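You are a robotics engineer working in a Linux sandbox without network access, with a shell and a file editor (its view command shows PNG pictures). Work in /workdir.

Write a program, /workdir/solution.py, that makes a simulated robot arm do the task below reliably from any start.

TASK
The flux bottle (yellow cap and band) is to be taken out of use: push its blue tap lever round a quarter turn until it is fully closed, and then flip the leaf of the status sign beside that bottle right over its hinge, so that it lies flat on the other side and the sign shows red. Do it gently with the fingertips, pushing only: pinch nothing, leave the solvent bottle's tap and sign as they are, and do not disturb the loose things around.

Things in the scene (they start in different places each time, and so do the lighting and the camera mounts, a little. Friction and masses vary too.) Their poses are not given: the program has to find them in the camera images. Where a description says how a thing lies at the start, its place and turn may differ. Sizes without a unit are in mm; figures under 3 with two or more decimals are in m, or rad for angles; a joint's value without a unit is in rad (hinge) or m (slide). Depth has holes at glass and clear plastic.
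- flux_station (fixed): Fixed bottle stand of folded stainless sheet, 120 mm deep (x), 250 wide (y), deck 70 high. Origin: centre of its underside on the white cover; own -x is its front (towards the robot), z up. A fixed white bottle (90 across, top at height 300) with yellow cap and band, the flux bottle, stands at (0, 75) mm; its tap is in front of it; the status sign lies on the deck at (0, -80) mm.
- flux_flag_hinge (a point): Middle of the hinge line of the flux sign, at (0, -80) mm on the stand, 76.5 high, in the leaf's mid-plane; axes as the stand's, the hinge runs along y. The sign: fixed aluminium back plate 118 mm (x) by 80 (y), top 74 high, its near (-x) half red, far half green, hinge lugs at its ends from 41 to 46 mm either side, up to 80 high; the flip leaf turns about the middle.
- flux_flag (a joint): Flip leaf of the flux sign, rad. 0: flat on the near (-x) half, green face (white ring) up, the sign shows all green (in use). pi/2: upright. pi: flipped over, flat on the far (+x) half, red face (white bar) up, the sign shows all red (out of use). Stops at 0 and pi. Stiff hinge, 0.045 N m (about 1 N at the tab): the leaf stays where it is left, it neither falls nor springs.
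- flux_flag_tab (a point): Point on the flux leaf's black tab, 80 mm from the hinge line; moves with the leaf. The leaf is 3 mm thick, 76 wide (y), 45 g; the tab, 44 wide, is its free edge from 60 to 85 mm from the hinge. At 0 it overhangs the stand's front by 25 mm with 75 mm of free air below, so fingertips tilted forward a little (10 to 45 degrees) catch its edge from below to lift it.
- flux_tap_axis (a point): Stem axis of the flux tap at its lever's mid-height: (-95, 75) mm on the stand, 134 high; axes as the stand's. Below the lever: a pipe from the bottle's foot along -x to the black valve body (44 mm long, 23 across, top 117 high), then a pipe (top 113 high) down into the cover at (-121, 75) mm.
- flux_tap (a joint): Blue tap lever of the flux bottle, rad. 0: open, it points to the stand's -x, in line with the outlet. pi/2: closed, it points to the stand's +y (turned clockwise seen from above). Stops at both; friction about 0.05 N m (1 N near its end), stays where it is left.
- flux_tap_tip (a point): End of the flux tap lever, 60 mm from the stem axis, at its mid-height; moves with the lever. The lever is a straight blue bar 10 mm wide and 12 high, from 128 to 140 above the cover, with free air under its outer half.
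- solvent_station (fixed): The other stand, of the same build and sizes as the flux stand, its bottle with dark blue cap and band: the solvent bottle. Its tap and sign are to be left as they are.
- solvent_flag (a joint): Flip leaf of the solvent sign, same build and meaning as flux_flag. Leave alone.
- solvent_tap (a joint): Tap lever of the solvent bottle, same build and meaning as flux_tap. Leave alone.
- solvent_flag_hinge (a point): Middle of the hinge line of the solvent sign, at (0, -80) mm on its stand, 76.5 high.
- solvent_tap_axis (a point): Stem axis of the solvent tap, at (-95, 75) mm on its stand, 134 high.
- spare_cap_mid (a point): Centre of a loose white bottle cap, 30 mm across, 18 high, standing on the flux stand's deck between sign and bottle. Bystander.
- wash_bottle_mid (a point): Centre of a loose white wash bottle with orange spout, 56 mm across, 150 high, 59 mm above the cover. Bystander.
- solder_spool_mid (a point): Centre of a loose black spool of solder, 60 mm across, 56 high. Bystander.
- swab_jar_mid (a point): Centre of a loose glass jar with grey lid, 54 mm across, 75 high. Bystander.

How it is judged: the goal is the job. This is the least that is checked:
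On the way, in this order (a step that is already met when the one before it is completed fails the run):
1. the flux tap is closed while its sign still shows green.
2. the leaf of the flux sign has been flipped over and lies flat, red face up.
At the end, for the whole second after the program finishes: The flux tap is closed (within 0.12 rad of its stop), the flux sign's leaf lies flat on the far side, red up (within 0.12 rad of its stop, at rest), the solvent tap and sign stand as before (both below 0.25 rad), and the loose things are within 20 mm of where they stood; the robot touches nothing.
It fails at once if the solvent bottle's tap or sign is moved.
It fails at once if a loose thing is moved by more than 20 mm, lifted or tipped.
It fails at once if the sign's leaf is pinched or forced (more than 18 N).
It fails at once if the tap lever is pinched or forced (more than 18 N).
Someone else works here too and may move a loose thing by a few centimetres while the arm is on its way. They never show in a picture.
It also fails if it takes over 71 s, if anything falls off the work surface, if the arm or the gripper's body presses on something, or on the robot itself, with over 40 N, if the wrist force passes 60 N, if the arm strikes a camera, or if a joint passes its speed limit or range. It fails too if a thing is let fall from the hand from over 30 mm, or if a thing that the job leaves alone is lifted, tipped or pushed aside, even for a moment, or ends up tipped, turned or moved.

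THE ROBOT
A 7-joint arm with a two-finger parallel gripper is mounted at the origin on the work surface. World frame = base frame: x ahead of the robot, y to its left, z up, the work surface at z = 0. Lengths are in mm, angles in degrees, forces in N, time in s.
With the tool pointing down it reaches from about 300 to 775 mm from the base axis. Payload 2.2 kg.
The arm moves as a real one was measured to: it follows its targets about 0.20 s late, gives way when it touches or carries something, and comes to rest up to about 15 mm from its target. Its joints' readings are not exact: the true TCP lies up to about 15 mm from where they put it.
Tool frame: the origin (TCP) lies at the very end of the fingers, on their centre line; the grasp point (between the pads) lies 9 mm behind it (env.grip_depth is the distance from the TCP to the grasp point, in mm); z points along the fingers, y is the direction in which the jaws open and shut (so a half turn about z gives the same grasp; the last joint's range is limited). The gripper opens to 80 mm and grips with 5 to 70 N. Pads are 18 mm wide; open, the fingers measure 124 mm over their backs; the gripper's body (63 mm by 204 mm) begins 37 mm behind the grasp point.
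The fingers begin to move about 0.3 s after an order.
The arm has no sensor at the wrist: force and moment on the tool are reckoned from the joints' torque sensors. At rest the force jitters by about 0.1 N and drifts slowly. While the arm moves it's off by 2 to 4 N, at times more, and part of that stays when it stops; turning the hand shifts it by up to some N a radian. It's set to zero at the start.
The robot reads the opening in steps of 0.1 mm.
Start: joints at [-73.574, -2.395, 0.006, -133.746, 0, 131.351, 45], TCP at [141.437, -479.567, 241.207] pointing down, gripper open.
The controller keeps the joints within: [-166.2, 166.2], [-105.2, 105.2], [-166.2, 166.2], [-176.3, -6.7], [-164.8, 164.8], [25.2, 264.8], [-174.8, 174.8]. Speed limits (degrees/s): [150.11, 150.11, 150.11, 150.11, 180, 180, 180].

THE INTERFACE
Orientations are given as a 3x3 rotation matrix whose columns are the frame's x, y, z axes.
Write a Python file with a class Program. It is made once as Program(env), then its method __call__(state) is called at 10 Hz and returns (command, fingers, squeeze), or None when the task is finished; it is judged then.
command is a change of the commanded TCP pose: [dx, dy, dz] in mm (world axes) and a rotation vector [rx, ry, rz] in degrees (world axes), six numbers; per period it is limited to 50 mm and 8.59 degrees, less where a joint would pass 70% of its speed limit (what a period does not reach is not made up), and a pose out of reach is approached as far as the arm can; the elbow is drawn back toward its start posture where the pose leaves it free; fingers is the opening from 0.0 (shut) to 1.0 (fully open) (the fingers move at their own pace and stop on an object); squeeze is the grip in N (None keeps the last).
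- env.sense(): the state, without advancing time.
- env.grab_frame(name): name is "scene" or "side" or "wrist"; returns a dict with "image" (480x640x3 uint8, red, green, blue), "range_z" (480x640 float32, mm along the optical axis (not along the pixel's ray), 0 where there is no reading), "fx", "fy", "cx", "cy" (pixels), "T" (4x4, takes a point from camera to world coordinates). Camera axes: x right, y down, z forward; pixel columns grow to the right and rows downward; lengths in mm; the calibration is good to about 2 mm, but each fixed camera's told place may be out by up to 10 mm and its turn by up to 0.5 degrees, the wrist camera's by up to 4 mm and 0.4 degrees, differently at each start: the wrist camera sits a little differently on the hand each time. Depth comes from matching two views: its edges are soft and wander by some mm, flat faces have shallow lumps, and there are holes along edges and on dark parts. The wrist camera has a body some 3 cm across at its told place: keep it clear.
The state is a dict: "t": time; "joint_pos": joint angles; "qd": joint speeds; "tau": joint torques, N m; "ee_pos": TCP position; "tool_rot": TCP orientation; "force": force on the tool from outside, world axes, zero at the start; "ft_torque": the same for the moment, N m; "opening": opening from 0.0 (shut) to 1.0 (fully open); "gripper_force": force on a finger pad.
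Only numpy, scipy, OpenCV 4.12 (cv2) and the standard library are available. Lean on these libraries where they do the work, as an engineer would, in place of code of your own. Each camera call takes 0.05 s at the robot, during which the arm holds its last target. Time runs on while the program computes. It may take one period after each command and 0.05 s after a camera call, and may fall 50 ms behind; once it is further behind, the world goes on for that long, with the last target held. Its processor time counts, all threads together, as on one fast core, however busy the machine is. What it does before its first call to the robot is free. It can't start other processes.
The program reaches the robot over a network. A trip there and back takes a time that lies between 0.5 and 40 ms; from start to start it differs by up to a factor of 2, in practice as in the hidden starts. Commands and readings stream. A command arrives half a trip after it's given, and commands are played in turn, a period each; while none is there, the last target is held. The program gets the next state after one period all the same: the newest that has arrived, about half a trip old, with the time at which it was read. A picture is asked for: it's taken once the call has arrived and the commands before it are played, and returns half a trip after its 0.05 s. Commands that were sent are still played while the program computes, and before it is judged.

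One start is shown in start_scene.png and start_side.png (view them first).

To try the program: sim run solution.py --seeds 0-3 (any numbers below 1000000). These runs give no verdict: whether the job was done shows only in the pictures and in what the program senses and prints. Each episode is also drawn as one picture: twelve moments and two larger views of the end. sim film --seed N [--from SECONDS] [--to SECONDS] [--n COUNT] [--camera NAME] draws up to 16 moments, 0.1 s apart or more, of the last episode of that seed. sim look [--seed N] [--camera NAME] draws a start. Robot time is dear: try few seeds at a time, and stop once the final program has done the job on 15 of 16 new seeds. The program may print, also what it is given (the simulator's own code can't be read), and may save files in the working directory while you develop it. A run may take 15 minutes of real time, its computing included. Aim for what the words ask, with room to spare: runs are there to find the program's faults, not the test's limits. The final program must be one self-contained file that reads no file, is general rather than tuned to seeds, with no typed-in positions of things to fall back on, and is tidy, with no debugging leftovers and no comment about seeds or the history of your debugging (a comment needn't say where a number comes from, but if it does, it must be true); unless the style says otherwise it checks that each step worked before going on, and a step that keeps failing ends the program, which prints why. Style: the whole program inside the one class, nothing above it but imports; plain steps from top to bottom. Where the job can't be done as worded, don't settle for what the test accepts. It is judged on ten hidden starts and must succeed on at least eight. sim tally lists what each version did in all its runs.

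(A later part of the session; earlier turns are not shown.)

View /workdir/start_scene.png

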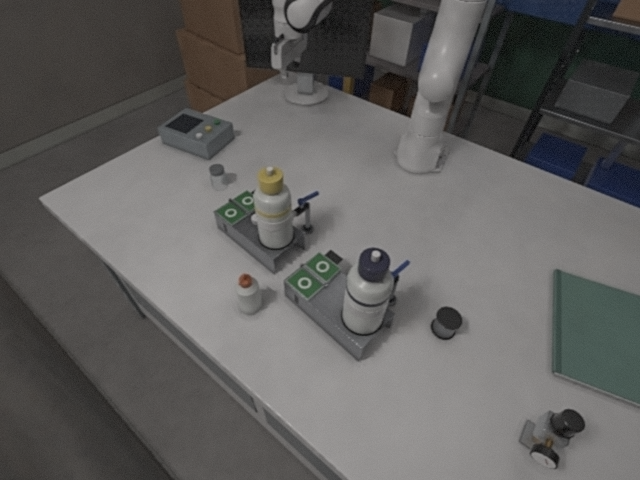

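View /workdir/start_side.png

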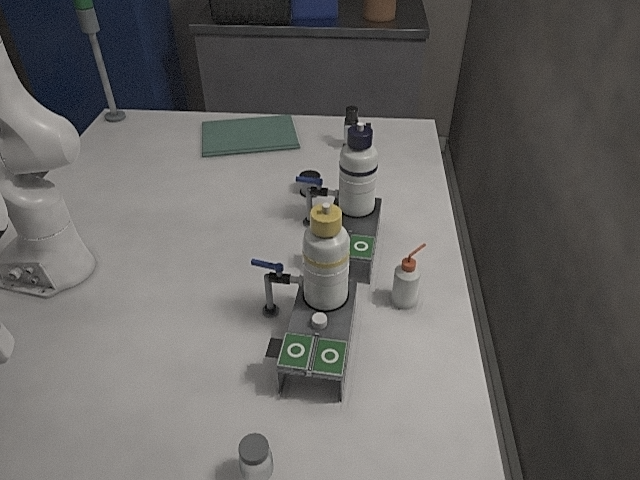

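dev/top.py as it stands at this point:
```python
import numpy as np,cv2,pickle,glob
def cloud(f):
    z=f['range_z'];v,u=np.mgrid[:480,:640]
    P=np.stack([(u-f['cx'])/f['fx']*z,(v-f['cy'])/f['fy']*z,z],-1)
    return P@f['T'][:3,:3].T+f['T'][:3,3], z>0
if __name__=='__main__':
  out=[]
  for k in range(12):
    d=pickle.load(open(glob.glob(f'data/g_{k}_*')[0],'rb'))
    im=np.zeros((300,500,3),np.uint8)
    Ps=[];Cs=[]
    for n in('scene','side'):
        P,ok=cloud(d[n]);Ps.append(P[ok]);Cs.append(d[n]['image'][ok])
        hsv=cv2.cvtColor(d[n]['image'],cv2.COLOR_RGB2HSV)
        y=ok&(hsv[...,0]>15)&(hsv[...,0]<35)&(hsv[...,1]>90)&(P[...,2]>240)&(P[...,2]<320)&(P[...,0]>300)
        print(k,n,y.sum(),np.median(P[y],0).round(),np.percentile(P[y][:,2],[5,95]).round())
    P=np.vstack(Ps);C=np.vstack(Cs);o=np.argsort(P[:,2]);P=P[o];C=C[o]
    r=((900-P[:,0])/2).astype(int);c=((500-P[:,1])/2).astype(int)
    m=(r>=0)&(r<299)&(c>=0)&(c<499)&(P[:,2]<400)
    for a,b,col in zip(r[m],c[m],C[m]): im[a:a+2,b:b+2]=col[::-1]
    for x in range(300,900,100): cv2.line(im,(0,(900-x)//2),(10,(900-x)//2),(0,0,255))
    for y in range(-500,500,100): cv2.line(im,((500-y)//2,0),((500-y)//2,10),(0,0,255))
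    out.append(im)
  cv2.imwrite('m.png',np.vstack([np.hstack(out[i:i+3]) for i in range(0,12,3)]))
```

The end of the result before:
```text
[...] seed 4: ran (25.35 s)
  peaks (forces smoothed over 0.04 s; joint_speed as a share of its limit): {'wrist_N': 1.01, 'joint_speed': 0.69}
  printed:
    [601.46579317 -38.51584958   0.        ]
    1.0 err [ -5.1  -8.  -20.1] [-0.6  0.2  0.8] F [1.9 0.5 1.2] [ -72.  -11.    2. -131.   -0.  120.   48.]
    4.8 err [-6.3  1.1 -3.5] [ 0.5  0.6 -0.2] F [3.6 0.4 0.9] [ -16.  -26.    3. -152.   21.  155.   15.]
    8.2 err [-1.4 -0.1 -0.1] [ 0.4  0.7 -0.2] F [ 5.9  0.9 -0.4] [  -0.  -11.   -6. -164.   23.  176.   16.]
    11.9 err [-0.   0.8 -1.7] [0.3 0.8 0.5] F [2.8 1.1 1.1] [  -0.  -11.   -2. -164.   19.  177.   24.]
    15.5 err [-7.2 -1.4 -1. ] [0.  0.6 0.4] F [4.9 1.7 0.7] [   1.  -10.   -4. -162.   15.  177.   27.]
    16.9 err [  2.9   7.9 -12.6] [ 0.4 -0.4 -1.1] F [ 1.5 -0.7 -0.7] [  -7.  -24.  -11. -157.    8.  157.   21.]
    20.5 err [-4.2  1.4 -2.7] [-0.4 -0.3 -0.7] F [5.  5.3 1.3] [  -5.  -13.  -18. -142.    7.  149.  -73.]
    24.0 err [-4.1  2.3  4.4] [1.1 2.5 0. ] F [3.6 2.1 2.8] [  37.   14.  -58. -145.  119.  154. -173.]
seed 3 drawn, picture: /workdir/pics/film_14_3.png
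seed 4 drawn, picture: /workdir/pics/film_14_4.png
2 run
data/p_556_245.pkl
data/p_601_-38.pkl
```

```bash
cd /workdir; python3 -c "
import pickle,glob,cv2,numpy as np
np.set_printoptions(precision=1,suppress=True,linewidth=200)
rows=[]
for f in sorted(glob.glob('data/p_*')):
    log,fr=pickle.load(open(f,'rb'))
    rows.append(np.hstack([x['image'][...,::-1] for x in fr]))
    rows.append(np.hstack([cv2.applyColorMap(np.clip(x['range_z']/2.2,0,255).astype(np.uint8),cv2.COLORMAP_TURBO) for x in fr]))
    for st,p,R in log[92:165:2]+log[-36::2]: print(round(st['t'],1),p,st['ee_pos']-p,st['force'],st['joint_pos'].round())
cv2.imwrite('m.png',np.vstack(rows))
"
```

View /workdir/m.png

View /workdir/pics/film_14_3.png

```text
9.6 [386.9 216.5 190. ] [-3.8 -7.4 -1.9] [-1.9 -0.1 -3. ] [  -9.  -14.   39. -161.  -25.  170.   99.]
9.8 [386.9 218.  190. ] [-3.8 -8.7 -1.8] [-1.7 -0.2 -2.9] [  -9.  -14.   39. -161.  -25.  170.  100.]
9.9 [386.9 220.4 190. ] [ -3.8 -10.1  -1.7] [-1.6 -0.1 -2. ] [  -9.  -14.   38. -161.  -26.  170.  100.]
10.2 [386.9 223.5 190. ] [ -3.9 -11.1  -1.6] [-1.7 -0.4 -1.9] [  -8.  -14.   38. -161.  -27.  170.  101.]
10.3 [386.9 227.1 190. ] [ -4.  -11.7  -1.5] [-2.1 -1.6 -2.9] [  -8.  -14.   38. -161.  -28.  170.  102.]
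10.6 [386.9 231.  190. ] [ -4.1 -11.9  -1.4] [-2.5 -0.4 -2.9] [  -8.  -13.   38. -160.  -29.  170.  103.]
10.8 [386.9 234.9 190. ] [ -4.1 -11.6  -1.2] [-1.1 -1.5 -3.6] [  -7.  -13.   38. -160.  -30.  170.  104.]
10.9 [386.9 238.5 190. ] [ -4.2 -11.   -1.2] [-2.  -0.5 -2.4] [  -7.  -12.   37. -160.  -31.  170.  106.]
11.2 [386.9 241.6 190. ] [ -4.3 -10.2  -1.2] [-0.9 -1.6 -2.5] [  -6.  -12.   37. -159.  -32.  170.  107.]
11.3 [386.9 244.  190. ] [-4.3 -9.1 -1.1] [-1.7 -0.8 -3.7] [  -6.  -12.   37. -159.  -33.  169.  108.]
11.6 [386.9 245.5 190. ] [-4.3 -7.8 -1.1] [-2.1 -1.  -3.8] [  -5.  -11.   36. -158.  -34.  169.  109.]
11.8 [386.9 246.  190. ] [-4.2 -6.2 -1.1] [-2.5 -0.8 -4. ] [  -4.  -11.   35. -158.  -35.  169.  110.]
11.9 [386.9 246.  190. ] [-4.2 -5.  -1.2] [-1.9 -0.5 -4.1] [  -3.  -11.   34. -158.  -36.  168.  111.]
12.2 [386.9 246.  190. ] [-4.1 -4.7 -1.2] [-2.1 -0.7 -4.1] [  -2.  -10.   33. -157.  -36.  168.  111.]
12.3 [386.9 246.  190. ] [-4.2 -4.7 -1.2] [-2.  -0.7 -4. ] [  -1.  -10.   32. -157.  -37.  168.  111.]
12.6 [386.9 246.  190. ] [-4.2 -4.7 -1.2] [-2.2 -0.5 -4.1] [  -0.  -10.   31. -157.  -37.  168.  112.]
12.8 [386.9 246.  190. ] [-4.2 -4.6 -1.2] [-2.2 -0.7 -4.3] [   1.  -10.   30. -157.  -38.  168.  112.]
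12.9 [386.9 246.  190. ] [-4.3 -4.6 -1.1] [-2.2 -0.5 -4.3] [   2.  -10.   29. -157.  -38.  168.  112.]
13.2 [387.2 246.  190. ] [-4.7 -4.6 -1.1] [-2.3 -0.5 -4.4] [   3.  -10.   28. -157.  -39.  168.  113.]
13.3 [388.2 246.  190. ] [-5.7 -4.6 -1.1] [-2.3 -0.4 -4.5] [   4.  -10.   27. -157.  -39.  167.  113.]
13.6 [389.8 246.  190. ] [-6.8 -4.6 -1. ] [-2.1  0.1 -4.3] [   4.  -10.   27. -157.  -40.  167.  113.]
13.8 [391.9 246.  190. ] [-7.8 -4.7 -0.9] [-2.6 -0.2 -3.9] [   5.   -9.   26. -157.  -40.  167.  113.]
13.9 [394.3 246.  190. ] [-8.5 -4.8 -0.8] [-2.1  0.5 -3.2] [   6.   -9.   25. -157.  -41.  167.  114.]
14.2 [396.9 246.  190. ] [-9.  -4.8 -0.7] [-2.6  1.1 -3.1] [   6.   -9.   24. -156.  -41.  167.  114.]
14.3 [399.5 246.  190. ] [-9.2 -4.8 -0.6] [-1.7  0.6 -3.5] [   7.   -8.   23. -156.  -41.  167.  114.]
14.6 [401.9 246.  190. ] [-9.  -4.8 -0.5] [-3.   0.3 -3.4] [   8.   -8.   22. -155.  -42.  167.  114.]
14.8 [404. 246. 190.] [-8.6 -4.8 -0.6] [-4.1  0.6 -3.8] [   8.   -7.   21. -155.  -42.  167.  114.]
14.9 [405.6 246.  190. ] [-7.9 -4.7 -0.6] [-3.5 -0.  -3.6] [   9.   -7.   20. -155.  -43.  167.  114.]
15.2 [406.6 246.  190. ] [-7.  -4.6 -0.6] [-3.3 -1.4 -3.2] [  10.   -7.   20. -154.  -43.  166.  114.]
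15.3 [406.9 246.  190. ] [-6.  -4.5 -0.7] [-3.  -1.1 -2.6] [  10.   -6.   19. -154.  -43.  166.  114.]
15.6 [406.9 246.  190. ] [-5.2 -4.4 -0.8] [-2.4 -1.6 -3.3] [  11.   -6.   18. -154.  -43.  166.  114.]
15.8 [406.9 246.  190. ] [-5.  -4.3 -0.9] [-1.6 -1.3 -2.8] [  12.   -6.   17. -154.  -43.  166.  115.]
15.9 [406.9 246.  190. ] [-5.  -4.2 -0.9] [-1.5 -1.5 -2.5] [  12.   -6.   17. -154.  -44.  166.  115.]
16.1 [406.9 246.  190. ] [-5.  -4.2 -0.9] [-1.6 -1.6 -2.6] [  13.   -6.   16. -154.  -44.  166.  115.]
16.4 [406.9 246.  190. ] [-5.  -4.2 -0.9] [-1.6 -1.6 -2.5] [  13.   -6.   15. -154.  -44.  166.  115.]
16.6 [406.9 246.  190. ] [-5.1 -4.2 -0.9] [-1.7 -1.7 -2.5] [  14.   -6.   15. -154.  -44.  166.  115.]
16.8 [405.9 241.  195.4] [-4.1  0.7 -6.4] [-1.9 -1.7 -2.5] [  14.   -6.   14. -154.  -44.  166.  115.]
21.4 [436.9  91.  300. ] [-5.  -1.  -2.7] [-1.5 -2.5 -2.2] [  25.  -27.  -13. -155.  -19.  147.  -18.]
21.6 [436.7  91.  299.1] [-5.  -1.2 -1.7] [-1.6 -2.6 -2.2] [  24.  -27.  -12. -155.  -18.  147.  -19.]
21.9 [435.5  91.  291.9] [-3.8 -1.5  5.5] [-1.4 -2.3 -1.5] [  23.  -26.  -11. -155.  -17.  147.  -19.]
22.1 [433.2  91.  278. ] [-1.  -1.6 18.5] [-1.5 -2.8 -1.7] [  22.  -26.  -10. -155.  -17.  148.  -19.]
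22.3 [430.   91.  258.7] [ 3.2 -0.7 30.6] [-1.1 -1.   0.1] [  20.  -25.   -9. -156.  -17.  151.  -19.]
22.5 [426.1  91.  235.4] [ 5.  -0.1 37.7] [-2.  -2.7 -1.3] [  18.  -24.   -7. -159.  -17.  156.  -19.]
22.7 [421.9  91.  210. ] [ 6.1 -1.2 42.9] [-0.1 -2.  -1.5] [  14.  -22.   -4. -162.  -21.  164.  -16.]
22.9 [417.7  91.  184.6] [ 6.3 -1.3 46.1] [ 0.5 -1.6 -1.6] [   4.  -19.    4. -165.  -29.  173.   -9.]
23.1 [413.8  91.  161.3] [ 7.5 -1.5 50.9] [-2.1 -1.1 -3.4] [ -14.  -17.   21. -166.  -38.  182.    0.]
23.3 [410.6  91.  142. ] [12.6  0.5 59.4] [ 0.1 -3.3 -2. ] [ -35.  -17.   41. -166.  -40.  189.    4.]
23.5 [408.3  91.  128.1] [14.3  5.7 59. ] [-1.3 -1.7 -3.8] [ -54.  -18.   61. -167.  -35.  198.    3.]
23.7 [407.1  91.  120.9] [11.4  6.8 49.5] [-2.6 -0.7 -1.9] [ -69.  -21.   79. -169.  -28.  205.    2.]
23.9 [406.9  91.  120. ] [ 7.7  4.  37.1] [-2.2 -0.6 -1.7] [ -78.  -24.   90. -170.  -25.  211.    2.]
24.1 [406.9  91.  120. ] [ 6.6  1.2 31. ] [-1.4 -1.3 -3.4] [ -81.  -26.   94. -170.  -23.  213.    2.]
24.3 [406.9  91.  120. ] [ 6.7  0.6 30.2] [-2.6 -0.6 -2.2] [ -81.  -27.   94. -170.  -23.  213.    2.]
24.5 [406.9  91.  120. ] [ 6.7  0.7 30.2] [-2.4 -0.8 -2.2] [ -81.  -27.   94. -170.  -23.  213.    2.]
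24.7 [406.9  91.  120. ] [ 6.7  0.7 30.2] [-2.4 -0.8 -2.2] [ -81.  -27.   94. -170.  -23.  213.    2.]
24.9 [406.9  91.  120. ] [ 6.7  0.7 30.2] [-2.4 -0.8 -2.3] [ -81.  -27.   94. -170.  -23.  213.    2.]
9.5 [431.5 -51.6 190. ] [-0.9 -9.  -0.6] [ 4.  -0.6  1.8] [   1.  -11.   -5. -164.   23.  176.   18.]
9.7 [431.5 -47.8 190. ] [-0.6 -7.8 -0.8] [ 5.3 -0.8  0.9] [   1.  -11.   -5. -164.   22.  176.   19.]
9.9 [431.5 -44.4 190. ] [-0.4 -6.2 -1. ] [ 5.  -1.3  0.5] [   1.  -11.   -4. -164.   22.  177.   20.]
10.1 [431.5 -41.6 190. ] [-0.2 -4.4 -1.2] [ 4.3  0.3 -0.2] [   1.  -11.   -3. -164.   21.  177.   21.]
10.3 [431.5 -39.7 190. ] [-0.2 -3.2 -1.4] [3.  0.1 1.1] [   0.  -11.   -3. -164.   21.  177.   22.]
10.5 [431.5 -38.6 190. ] [-0.1 -2.  -1.5] [ 2.4 -0.4  2. ] [   0.  -11.   -2. -164.   20.  177.   23.]
10.7 [431.5 -38.5 190. ] [-0.1 -0.7 -1.6] [2.5 0.5 1.2] [  -0.  -11.   -2. -164.   20.  177.   23.]
10.9 [431.5 -38.5 190. ] [-0.1 -0.2 -1.6] [2.2 0.7 1. ] [  -0.  -11.   -2. -164.   20.  177.   23.]
11.1 [431.5 -38.5 190. ] [-0.1  0.  -1.6] [2.5 0.7 1. ] [  -0.  -11.   -2. -164.   19.  177.   24.]
11.3 [431.5 -38.5 190. ] [-0.1  0.2 -1.7] [2.1 0.9 1.2] [  -0.  -11.   -2. -164.   19.  177.   24.]
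11.5 [431.5 -38.5 190. ] [-0.1  0.4 -1.7] [2.  1.2 1.3] [  -0.  -11.   -2. -164.   19.  177.   24.]
11.7 [431.5 -38.5 190. ] [-0.1  0.6 -1.7] [2.4 1.2 1. ] [  -0.  -11.   -2. -164.   19.  177.   24.]
11.9 [431.6 -38.5 190. ] [-0.1  0.8 -1.7] [2.8 1.1 1.1] [  -0.  -11.   -2. -164.   19.  177.   24.]
12.1 [432.2 -38.5 190. ] [-0.8  1.  -1.7] [3.2 1.1 0.8] [  -0.  -11.   -2. -164.   18.  177.   24.]
12.3 [433.5 -38.5 190. ] [-2.   1.2 -1.6] [3.4 1.5 0.7] [  -0.  -11.   -2. -164.   18.  177.   24.]
12.5 [435.4 -38.5 190. ] [-3.7  1.3 -1.5] [3.5 1.8 0.9] [  -0.  -11.   -2. -164.   18.  177.   25.]
12.7 [437.6 -38.5 190. ] [-5.8  1.1 -1.4] [3.2 1.9 1.3] [  -0.  -11.   -2. -164.   18.  177.   25.]
12.9 [440.2 -38.5 190. ] [-8.2  0.8 -1.3] [3.4 1.9 0.9] [  -0.  -11.   -2. -164.   18.  177.   25.]
13.1 [442.8 -38.5 190. ] [-10.6   0.5  -1.1] [3.  1.6 1.3] [  -0.  -11.   -2. -164.   17.  177.   25.]
13.3 [445.3 -38.5 190. ] [-11.6   0.   -0.6] [3.9 2.2 2.1] [  -0.  -11.   -2. -164.   17.  177.   25.]
13.5 [447.6 -38.5 190. ] [-11.4  -0.5  -0.5] [3.8 2.1 1.4] [  -0.  -11.   -2. -164.   17.  177.   25.]
13.7 [449.4 -38.5 190. ] [-10.9  -1.2  -0.5] [3.9 2.8 1.2] [  -0.  -10.   -2. -163.   17.  177.   26.]
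13.9 [450.7 -38.5 190. ] [-10.   -1.4  -0.6] [4.2 2.2 0.5] [   0.  -10.   -3. -163.   16.  177.   26.]
14.1 [451.4 -38.5 190. ] [-8.9 -1.4 -0.7] [4.8 1.3 1.4] [   0.  -10.   -3. -163.   16.  177.   26.]
14.3 [451.5 -38.5 190. ] [-7.9 -1.3 -0.8] [4.7 1.6 0.3] [   0.  -10.   -3. -162.   16.  177.   26.]
14.5 [451.5 -38.5 190. ] [-7.4 -1.4 -0.9] [4.7 2.2 0.4] [   1.  -10.   -3. -162.   16.  177.   26.]
14.7 [451.5 -38.5 190. ] [-7.3 -1.4 -0.9] [4.8 2.1 0.7] [   1.  -10.   -3. -162.   16.  177.   26.]
14.9 [451.5 -38.5 190. ] [-7.2 -1.4 -0.9] [4.8 2.  0.7] [   1.  -10.   -4. -162.   16.  177.   26.]
15.1 [451.5 -38.5 190. ] [-7.2 -1.4 -0.9] [4.9 1.6 0.7] [   1.  -10.   -4. -162.   15.  177.   27.]
15.3 [451.5 -38.5 190. ] [-7.2 -1.4 -0.9] [5.  1.7 0.5] [   1.  -10.   -4. -162.   15.  177.   27.]
15.5 [451.2 -39.8 191.4] [-6.9 -0.1 -2.3] [4.9 1.7 0.7] [   1.  -10.   -4. -162.   15.  177.   27.]
15.7 [449.3 -49.4 202. ] [ -4.9   9.3 -12.9] [4.5 1.7 1. ] [   1.  -10.   -4. -162.   15.  177.   27.]
15.9 [445.8 -66.8 221.1] [  0.2  23.  -30.2] [4.  0.8 1.3] [   1.  -10.   -5. -162.   14.  177.   27.]
16.1 [441.5 -88.5 245. ] [  6.2  33.7 -44.6] [ 4.1  0.1 -1.3] [   1.  -11.   -6. -162.   13.  175.   27.]
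16.3 [ 437.1 -110.2  268.9] [  9.5  35.8 -47.7] [ 2.7 -1.3 -1.5] [  -1.  -14.   -7. -161.   11.  171.   26.]
16.5 [ 433.6 -127.6  288. ] [  9.2  30.4 -41. ] [4.1 0.5 1.9] [  -4.  -19.   -9. -160.    9.  166.   25.]
16.7 [ 431.7 -137.3  298.6] [  6.4  20.  -27.9] [ 3.8 -0.2  2. ] [  -6.  -22.  -10. -158.    8.  161.   23.]
20.3 [ 481.5 -193.5  300. ] [-4.1  1.4 -2.7] [4.8 5.  1.2] [  -4.  -13.  -19. -142.    6.  149.  -72.]
20.5 [ 481.3 -193.5  299.1] [-4.   1.4 -1.8] [5.  5.3 1.3] [  -5.  -13.  -18. -142.    7.  149.  -73.]
20.8 [ 480.1 -193.5  291.9] [-2.8  1.3  5.3] [4.7 5.2 1.2] [  -6.  -13.  -17. -142.    7.  149.  -73.]
21.0 [ 477.8 -193.5  278. ] [-0.6  1.5 17.3] [3.7 4.5 2. ] [  -7.  -13.  -16. -142.    8.  149.  -74.]
21.2 [ 474.6 -193.5  258.7] [ 3.1  0.9 29.4] [3.2 3.9 2.4] [  -7.  -12.  -16. -143.   10.  151.  -76.]
21.4 [ 470.7 -193.5  235.4] [ 4.6 -0.4 35.9] [5.  4.1 0.3] [  -7.  -11.  -16. -145.   15.  155.  -81.]
21.6 [ 466.5 -193.5  210. ] [ 5.5  0.6 40. ] [4.6 4.2 3. ] [  -6.   -9.  -17. -148.   25.  161.  -89.]
21.8 [ 462.2 -193.5  184.6] [ 5.4  2.6 41.7] [4.7 2.7 2.3] [  -0.   -7.  -20. -149.   43.  167. -104.]
22.0 [ 458.4 -193.5  161.3] [-0.3  5.  39.5] [5.6 3.8 1.4] [   5.   -4.  -23. -149.   67.  169. -126.]
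22.2 [ 455.1 -193.5  142. ] [-5.1  5.1 36.3] [4.6 3.2 1.7] [   6.   -0.  -23. -147.   90.  169. -148.]
22.4 [ 452.8 -193.5  128.1] [-5.7  7.4 28.9] [5.3 4.4 2.1] [   5.    3.  -23. -146.  106.  167. -165.]
22.6 [ 451.6 -193.5  120.9] [-7.4  2.3 18.4] [3.8 2.5 1.5] [  13.    6.  -33. -145.  114.  162. -172.]
22.8 [ 451.5 -193.5  120. ] [-6.3  1.   9.3] [3.8 3.1 0.9] [  29.   11.  -50. -145.  117.  157. -173.]
23.0 [ 451.5 -193.5  120. ] [-3.4  5.5  5. ] [6.  2.3 0.4] [  36.   14.  -56. -145.  119.  154. -173.]
23.2 [ 451.5 -193.5  120. ] [-3.8  4.3  3.9] [4.4 2.3 1.8] [  37.   14.  -58. -145.  119.  154. -173.]
23.4 [ 451.5 -193.5  120. ] [-4.1  2.4  4.4] [3.6 1.9 2.8] [  37.   14.  -58. -145.  119.  154. -173.]
23.6 [ 451.5 -193.5  120. ] [-4.1  2.3  4.4] [3.7 2.  2.9] [  37.   14.  -58. -145.  119.  154. -173.]
23.8 [ 451.5 -193.5  120. ] [-4.1  2.3  4.4] [3.6 2.1 2.7] [  37.   14.  -58. -145.  119.  154. -173.]
```

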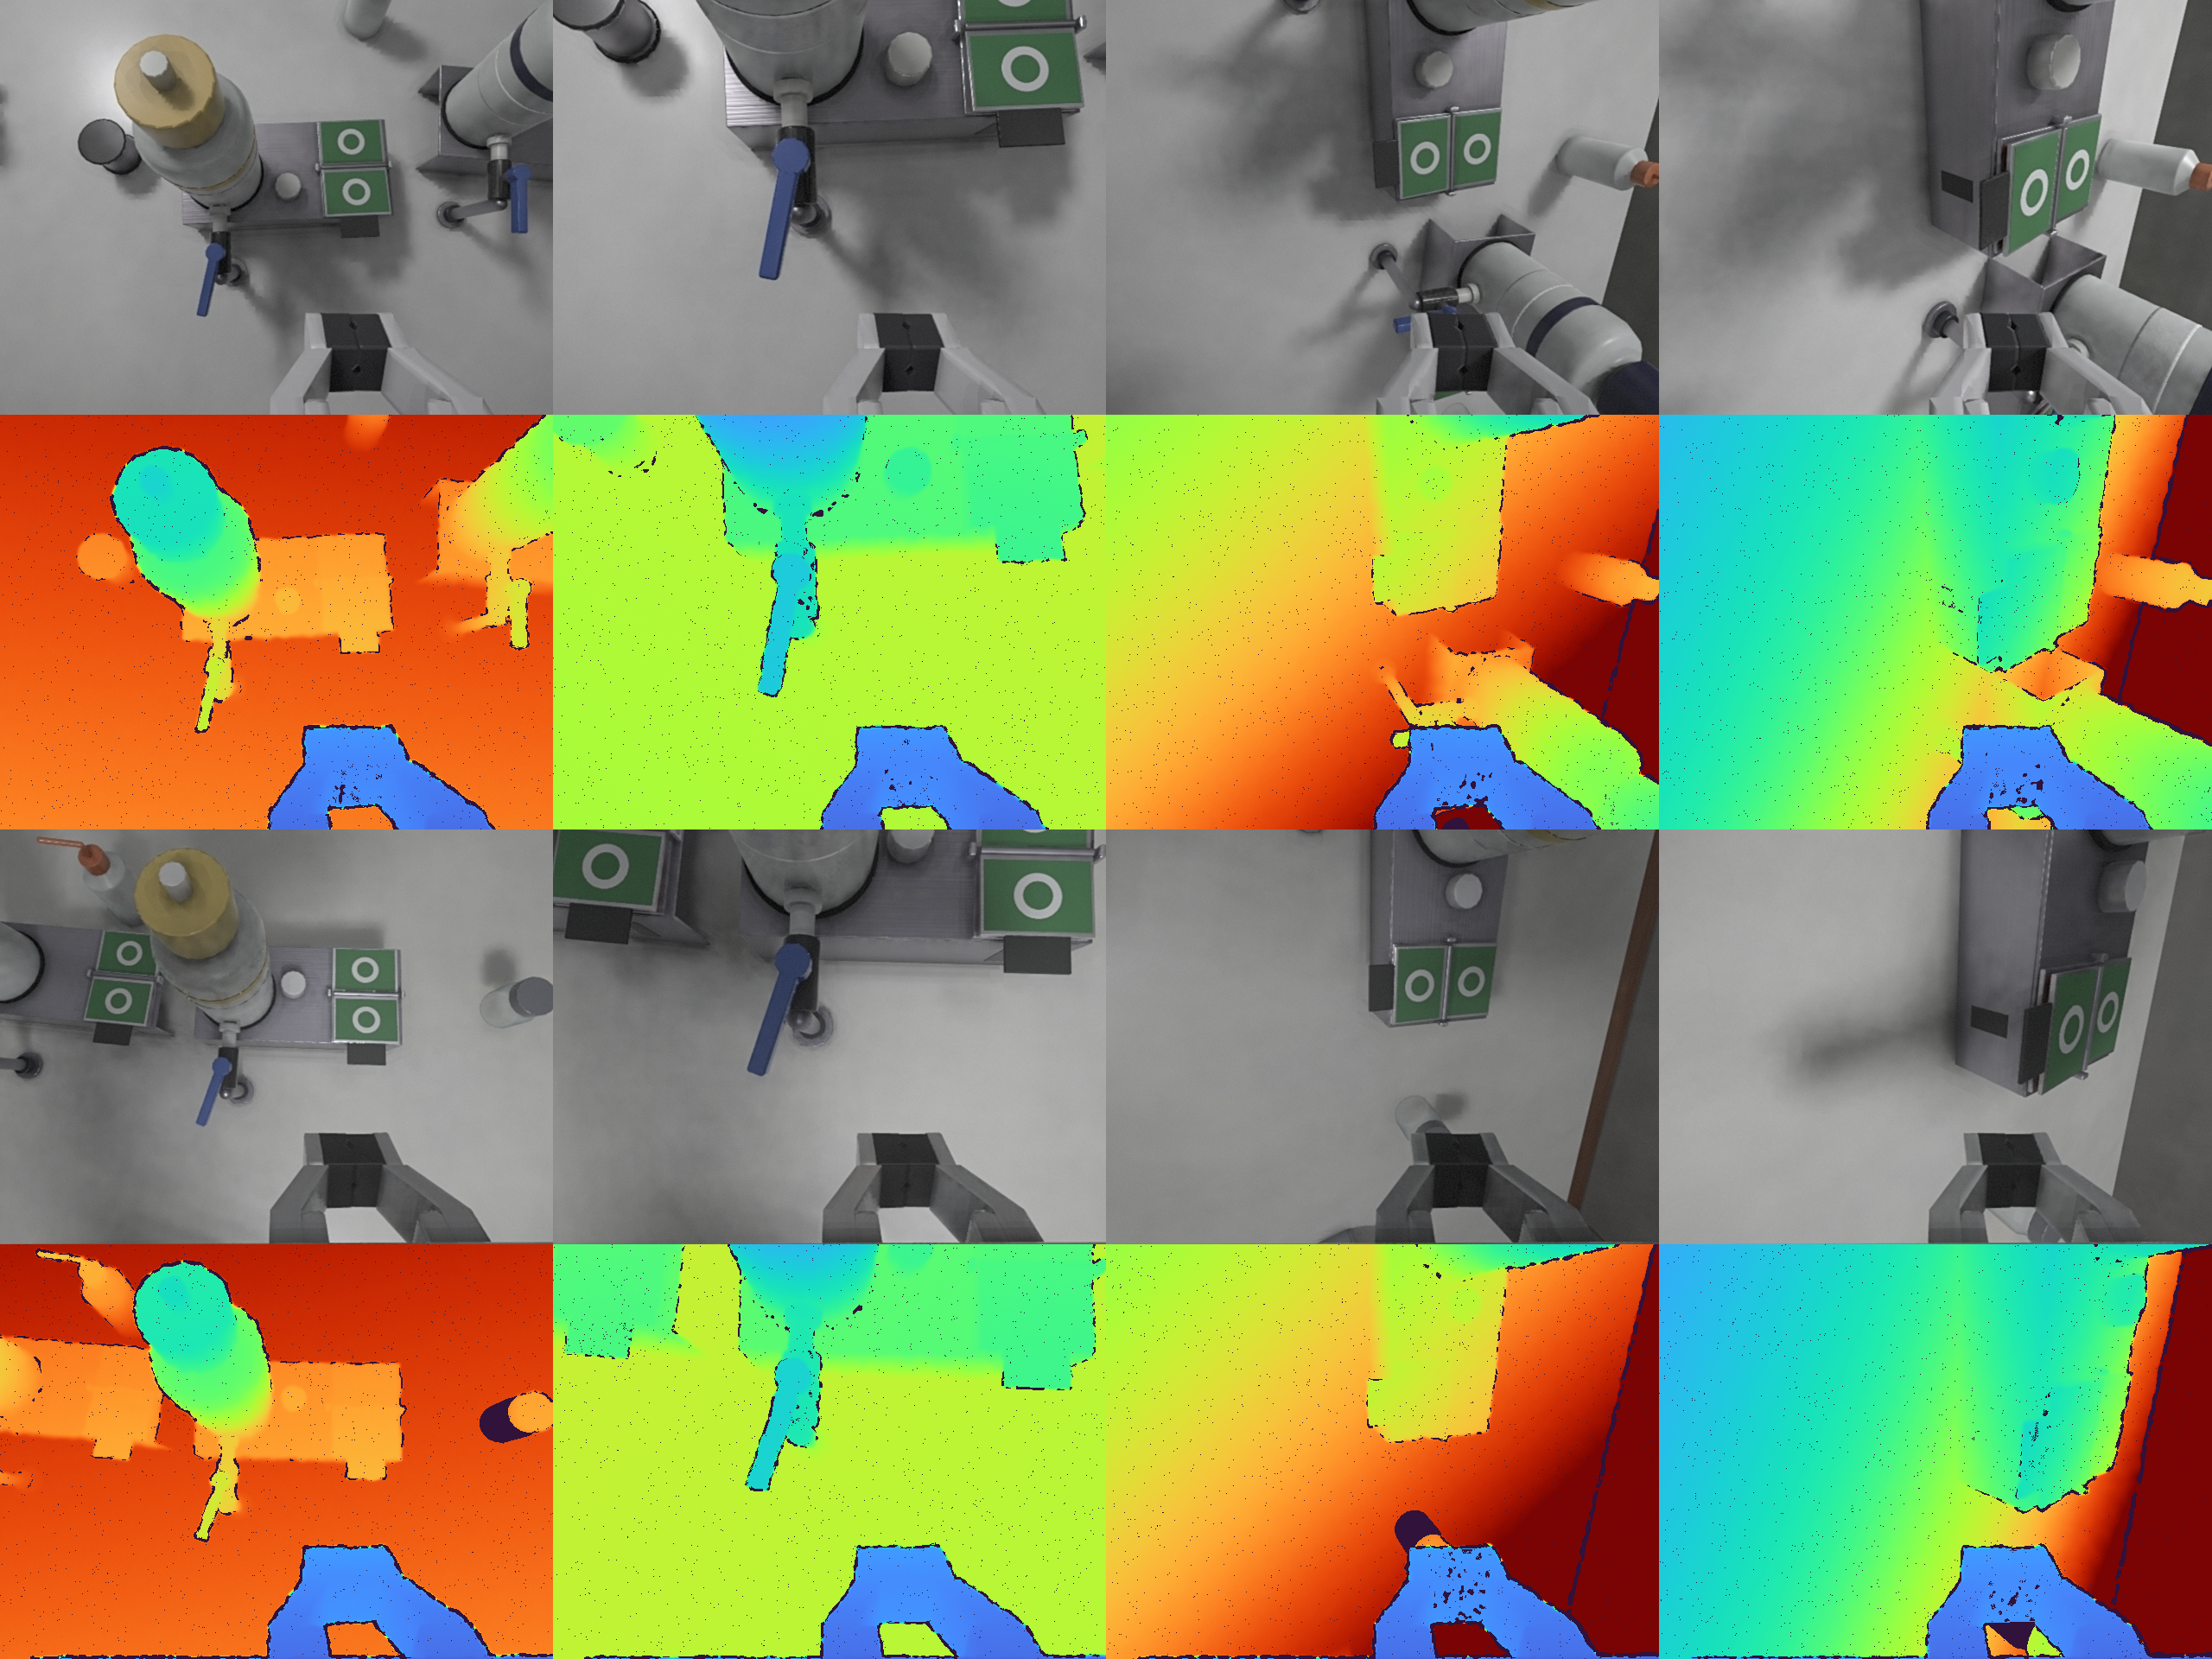

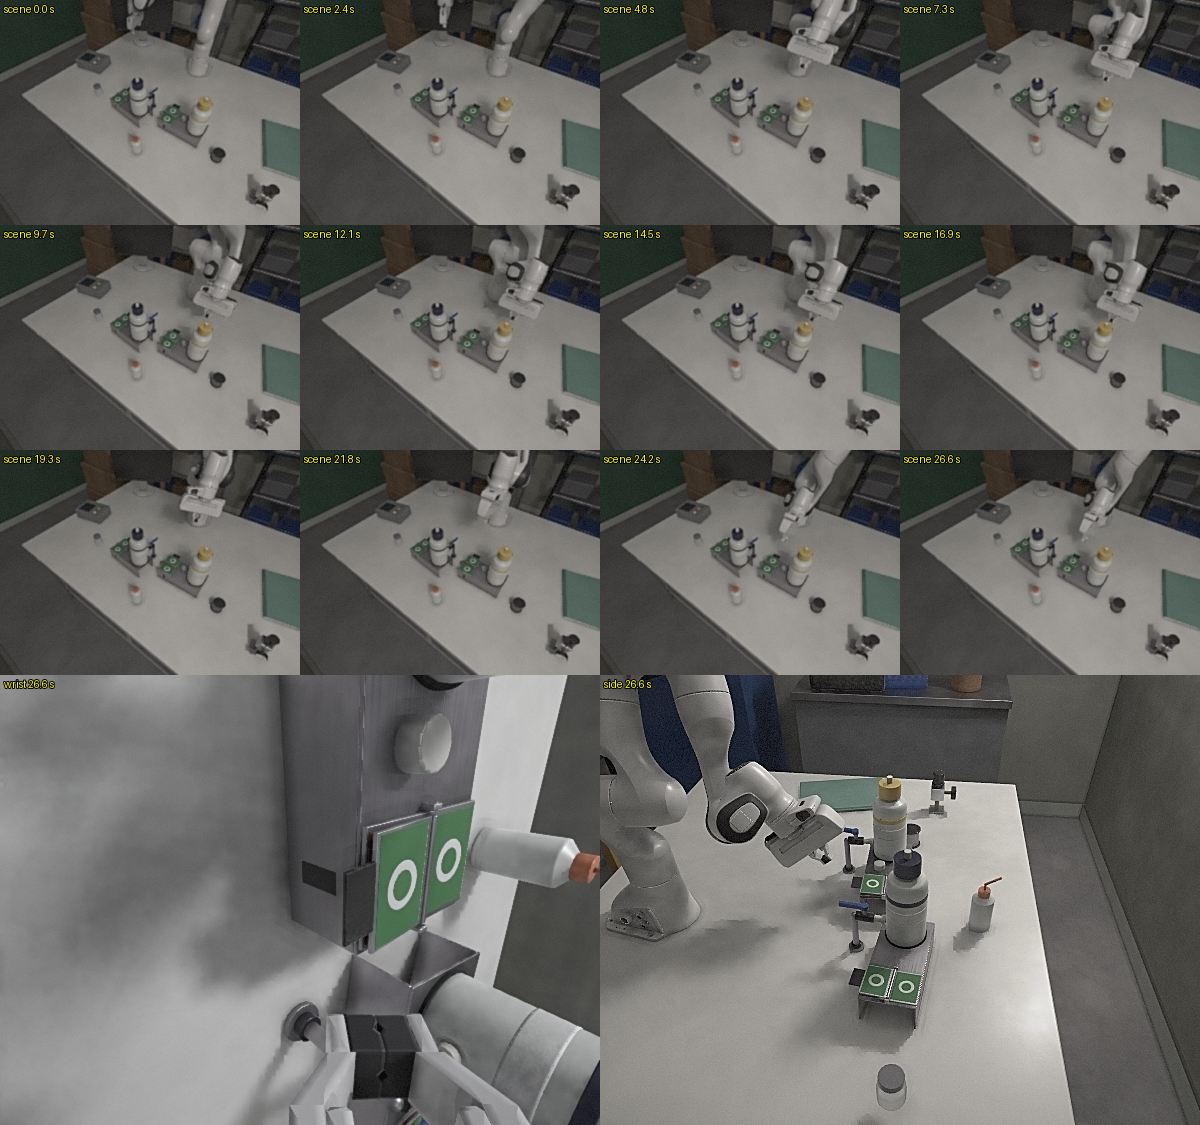

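```bash
cd /workdir; cat > dev/kin.py <<'E'
import numpy as np
from scipy.spatial.transform import Rotation as Rot
A=[0,0,0,82.5,-82.5,0,88];D=[333,0,316,0,384,0,0];AL=np.radians([0,-90,90,90,-90,90,90])
Q0=np.radians([-73.574,-2.395,0.006,-133.746,0,131.351,45])
LO=np.radians([-166.2,-105.2,-166.2,-176.3,-164.8,25.2,-174.8]);HI=np.radians([166.2,105.2,166.2,-6.7,164.8,264.8,174.8])
VM=np.radians([150]*4+[180]*3)*.07
def fk(q,L=219.4):
    T=np.eye(4);Ts=[]
    for a,d,al,t in zip(A,D,AL,q):
        ca,sa,c,s=np.cos(al),np.sin(al),np.cos(t),np.sin(t)
        T=T@np.array([[c,-s,0,a],[s*ca,c*ca,-sa,-d*sa],[s*sa,c*sa,ca,d*ca],[0,0,0,1]]);Ts.append(T)
    c=np.sqrt(.5)
    E=T@np.array([[c,c,0,0],[-c,c,0,0],[0,0,1,L],[0,0,0,1]])
    J=np.array([np.r_[np.cross(t[:3,2],E[:3,3]-t[:3,3])/1000,t[:3,2]] for t in Ts]).T
    return E,J,Ts
def ik(q,p,R,k,w,cap):
    q1=q.copy()
    for it in range(3):
        E,J,_=fk(q1)
        e=np.r_[(p-E[:3,3])/1000,Rot.from_matrix(R@E[:3,:3].T).as_rotvec()]
        Jp=J.T@np.linalg.inv(J@J.T+1e-5*np.eye(6))
        d=Jp@e
        if it==0:
            n=(np.eye(7)-Jp@J)@(k*w*(Q0-q1)); n*=min(1,cap/(abs(n).max()+1e-12)); d+=n
        q1=np.clip(q1+d,LO,HI)
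    return q+(q1-q)/max(1,(abs(q1-q)/VM).max())
if __name__=='__main__':
    import pickle,glob
    np.set_printoptions(precision=1,suppress=True,linewidth=200)
    print(fk(Q0)[0])
    for f in sorted(glob.glob('data/p_*')):
        log,fr=pickle.load(open(f,'rb'))
        Q=np.array([l[0]['joint_pos'] for l in log])
        for wn,w in (('all',np.ones(7)),('q3',np.eye(7)[2]),('no17',np.array([0,1,1,1,1,1,0]))):
          for k,cap in((.02,1),(.05,1),(.1,.007),(.5,.007),(.1,.01)):
            q=Q0.copy();S=[]
            for st,p,R in log: q=ik(q,p,R,k,w,cap);S.append(np.degrees(q))
            S=np.array(S);print(wn,k,cap,np.sqrt(((S[:-3]-Q[3:])**2).mean()).round(1),S[90],S[160],S[-1])
        print('true',Q[93],Q[163],Q[-1])
        f0=fr[0];from top import cloud
        P,ok=cloud(f0);st=f0['st'];Pt=(P-st['ee_pos'])@st['tool_rot'];m=ok&(f0['range_z']<140);Pt=Pt[m]
        for z in range(4,-44,-4):
            s=Pt[(Pt[:,2]<z)&(Pt[:,2]>z-4)&(Pt[:,0]>3)]
            if len(s)>20: print(z,len(s),'y',np.percentile(s[:,1],[1,99]),'x',np.median(s[:,0]).round(1))
E
python3 dev/kin.py
```

```text
[[   0.3   -1.    -0.   141.4]
 [  -1.    -0.3   -0.  -479.6]
 [  -0.     0.    -1.   241. ]
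 [   0.     0.     0.     1. ]]
all 0.02 1 22.1 [ -26.7  -20.4   65.8 -161.    17.3  171.5   69.1] [ -37.5  -17.1   75.  -155.4    5.1  170.6   79.9] [ -95.2  -34.7  112.8 -170.   -14.5  225.1    2. ]
all 0.05 1 20.6 [ -24.5  -19.1   61.9 -161.3    9.7  171.9   74.7] [ -36.8  -16.4   73.7 -155.4    1.7  170.6   82.3] [ -91.9  -40.8  108.2 -169.3  -21.6  226.8   11. ]
all 0.1 0.007 20.6 [ -23.6  -18.7   60.5 -161.4    7.   172.    76.6] [ -36.8  -16.4   73.7 -155.4    1.8  170.6   82.3] [ -98.7  -30.3  117.4 -170.4   -8.7  224.3   -5.1]
all 0.5 0.007 20.6 [ -23.3  -18.5   59.9 -161.4    6.   172.1   77.3] [ -36.9  -16.4   73.8 -155.4    2.   170.6   82.1] [ -98.6  -30.4  117.2 -170.4   -8.9  224.3   -4.8]
all 0.1 0.01 20.5 [ -23.6  -18.7   60.5 -161.4    7.   172.    76.6] [ -36.8  -16.4   73.7 -155.4    1.8  170.6   82.3] [ -97.   -32.2  115.2 -170.3  -11.3  224.6   -1.9]
q3 0.02 1 17.0 [ -25.4  -19.7   63.6 -161.2   13.   171.8   72.3] [ -30.8  -12.2   64.  -154.9  -17.5  169.9   96.4] [ -92.3  -40.   108.7 -169.4  -20.7  226.5    9.9]
q3 0.05 1 21.1 [ -15.9  -15.4   48.1 -161.2  -14.1  171.7   91.8] [  16.    -5.2   13.2 -152.3  -45.5  164.8  116.8] [   4.7    0.7    6.7 -153.3 -153.2  162.9  117.7]
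q3 0.1 0.007 9.3 [ -19.6  -16.8   53.7 -161.4   -5.2  172.1   85.4] [ -11.    -7.    41.  -153.2  -37.5  167.   111. ] [ -91.9  -40.8  108.2 -169.3  -21.6  226.8   11. ]
q3 0.5 0.007 6.8 [ -17.1  -15.8   49.9 -161.3  -11.3  171.9   89.8] [  -3.4   -6.3   33.2 -152.9  -40.5  166.3  113.2] [ -91.6  -41.4  107.9 -169.3  -22.2  227.    11.9]
q3 0.1 0.01 3.9 [ -13.7  -14.7   44.9 -160.9  -18.6  171.4   95.1] [  17.6   -5.2   11.6 -152.2  -45.8  164.7  117. ] [ -91.1  -42.8  107.1 -169.1  -23.7  227.4   13.8]
no17 0.02 1 12.5 [ -20.8  -17.3   55.8 -161.5   -1.6  172.1   82.8] [ -23.9   -9.5   55.4 -154.2  -28.2  168.7  104.2] [ -94.   -36.6  111.2 -169.9  -16.8  225.5    4.8]
no17 0.05 1 2.9 [  -9.8  -13.6   39.8 -160.5  -24.8  170.8   99.6] [  10.9   -5.4   18.4 -152.4  -44.4  165.2  116. ] [ -93.7  -37.1  110.8 -169.8  -17.4  225.7    5.6]
no17 0.1 0.007 8.0 [ -18.3  -16.3   51.7 -161.4   -8.5  172.    87.8] [  -6.9   -6.6   36.7 -153.   -39.2  166.6  112.3] [ -93.5  -37.4  110.5 -169.8  -17.8  225.8    6.1]
no17 0.5 0.007 6.7 [ -16.7  -15.7   49.3 -161.2  -12.3  171.8   90.5] [  -2.3   -6.2   32.  -152.8  -40.8  166.2  113.4] [ -93.6  -37.2  110.7 -169.8  -17.6  225.7    5.8]
no17 0.1 0.01 3.3 [  -9.8  -13.6   39.8 -160.5  -24.8  170.8   99.6] [  18.9   -5.2   10.2 -152.2  -46.1  164.6  117.2] [ -93.5  -37.4  110.5 -169.8  -17.8  225.8    6.1]
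true [  -9.3  -14.4   39.  -161.3  -25.2  170.2   99.4] [  14.2   -6.1   14.7 -153.7  -44.1  166.1  114.9] [ -81.5  -26.9   94.4 -169.9  -23.1  213.2    1.7]
0 75 y [-12.3  16.6] x 4.6
-4 395 y [-13.3  15.6] x 8.4
-8 1025 y [-13.6  15. ] x 8.8
-12 1144 y [-13.5  15.2] x 9.0
-16 1740 y [-13.7  15.2] x 8.8
-20 1803 y [-15.5  17.9] x 8.2
-24 1299 y [-18.4  21.7] x 9.3
-28 1560 y [-20.7  25.4] x 9.5
-32 1558 y [-22.8  26.5] x 10.0
-36 1973 y [-23.8  25.8] x 10.5
-40 867 y [-23.4  24.8] x 10.8
all 0.02 1 10.0 [ -13.8  -11.1   13.6 -162.6   38.8  175.9    6.9] [ -22.1  -22.     9.2 -157.9   25.1  158.9   10.5] [  28.2   13.7  -49.5 -144.5  124.9  153.7 -174.8]
all 0.05 1 10.2 [ -11.9  -11.1   11.3 -162.8   36.9  176.1    8.3] [ -21.1  -22.     8.2 -158.    24.3  159.    11.2] [  15.1   11.2  -36.6 -143.8  125.7  156.5 -174.8]
all 0.1 0.007 9.8 [ -11.   -11.1   10.3 -162.9   36.   176.3    9. ] [ -21.7  -22.     8.8 -157.9   24.8  159.    10.8] [  25.9   13.1  -47.2 -144.4  125.   154.3 -174.8]
all 0.5 0.007 10.1 [  -9.9  -11.1    8.9 -163.    34.8  176.4    9.9] [ -22.   -22.     9.1 -157.9   25.1  158.9   10.6] [  24.5   12.8  -45.8 -144.3  125.1  154.6 -174.8]
all 0.1 0.01 10.2 [ -11.   -11.1   10.3 -162.9   36.   176.3    9. ] [ -21.7  -22.     8.8 -157.9   24.8  159.    10.8] [  22.1   12.3  -43.4 -144.2  125.3  155.1 -174.8]
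q3 0.02 1 7.7 [ -11.9  -11.1   11.3 -162.8   36.9  176.1    8.3] [ -17.8  -21.9    4.5 -158.2   21.1  159.5   13.4] [  38.4   17.2  -59.5 -145.2  124.3  150.4 -174.8]
q3 0.05 1 5.6 [  -7.8  -11.2    6.3 -163.3   32.5  176.7   11.6] [ -12.7  -21.9   -1.3 -158.5   16.1  160.2   16.9] [  31.    14.4  -52.2 -144.7  124.7  152.9 -174.8]
q3 0.1 0.007 4.4 [  -5.4  -11.2    3.3 -163.6   29.5  177.    13.8] [ -10.6  -22.    -3.7 -158.6   13.9  160.4   18.5] [  35.6   16.   -56.7 -145.   124.4  151.4 -174.8]
q3 0.5 0.007 4.6 [  -4.2  -11.3    1.8 -163.7   28.   177.1   15. ] [ -10.7  -22.    -3.6 -158.6   14.   160.4   18.4] [  33.    15.1  -54.2 -144.8  124.6  152.3 -174.8]
q3 0.1 0.01 5.1 [  -5.4  -11.2    3.3 -163.6   29.5  177.    13.8] [ -10.6  -22.    -3.7 -158.6   13.9  160.4   18.5] [  30.3   14.2  -51.5 -144.6  124.8  153.1 -174.8]
no17 0.02 1 4.2 [  -5.5  -11.2    3.4 -163.6   29.7  177.    13.7] [  -9.   -22.1   -5.6 -158.6   12.2  160.5   19.7] [  42.1   19.1  -63.  -145.6  124.1  148.7 -174.8]
no17 0.05 1 2.7 [   1.1  -11.5   -5.4 -164.3   19.8  177.7   21. ] [  -3.6  -22.4  -11.9 -158.8    6.2  160.9   24. ] [  36.2   16.2  -57.3 -145.1  124.4  151.2 -174.8]
no17 0.1 0.007 3.4 [   3.8  -11.6   -9.2 -164.6   14.9  177.9   24.6] [  -3.2  -22.5  -12.3 -158.8    5.7  160.9   24.3] [  40.4   18.1  -61.4 -145.4  124.2  149.5 -174.8]
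no17 0.5 0.007 4.1 [   5.2  -11.7  -11.3 -164.7   12.   178.    26.7] [  -4.5  -22.4  -10.9 -158.8    7.2  160.8   23.3] [  39.1   17.5  -60.1 -145.3  124.2  150.1 -174.8]
no17 0.1 0.01 4.0 [   3.9  -11.7   -9.4 -164.6   14.5  177.9   24.9] [  -3.2  -22.5  -12.3 -158.8    5.7  160.9   24.3] [  35.    15.7  -56.1 -145.   124.5  151.7 -174.8]
true [   0.5  -11.4   -4.9 -163.8   22.4  176.3   18.1] [  -4.7  -20.5   -9.8 -159.     8.9  163.1   23.5] [  37.3   14.5  -57.8 -145.3  118.7  153.9 -173.1]
4 84 y [-13.2  17. ] x 6.2
0 608 y [-13.1  14.7] x 8.4
-4 908 y [-13.5  14.6] x 8.6
-8 1114 y [-14.1  15.4] x 8.7
-12 2096 y [-14.2  14.6] x 8.0
-16 1023 y [-17.   19.9] x 8.6
-20 1084 y [-19.7  22.1] x 8.9
-24 1328 y [-21.3  25. ] x 9.4
-28 1271 y [-24.2  26.8] x 9.9
-32 2025 y [-24.1  27. ] x 10.2
-36 2496 y [-23.8  26.6] x 10.2
-40 705 y [-23.8  37. ] x 11.5
```

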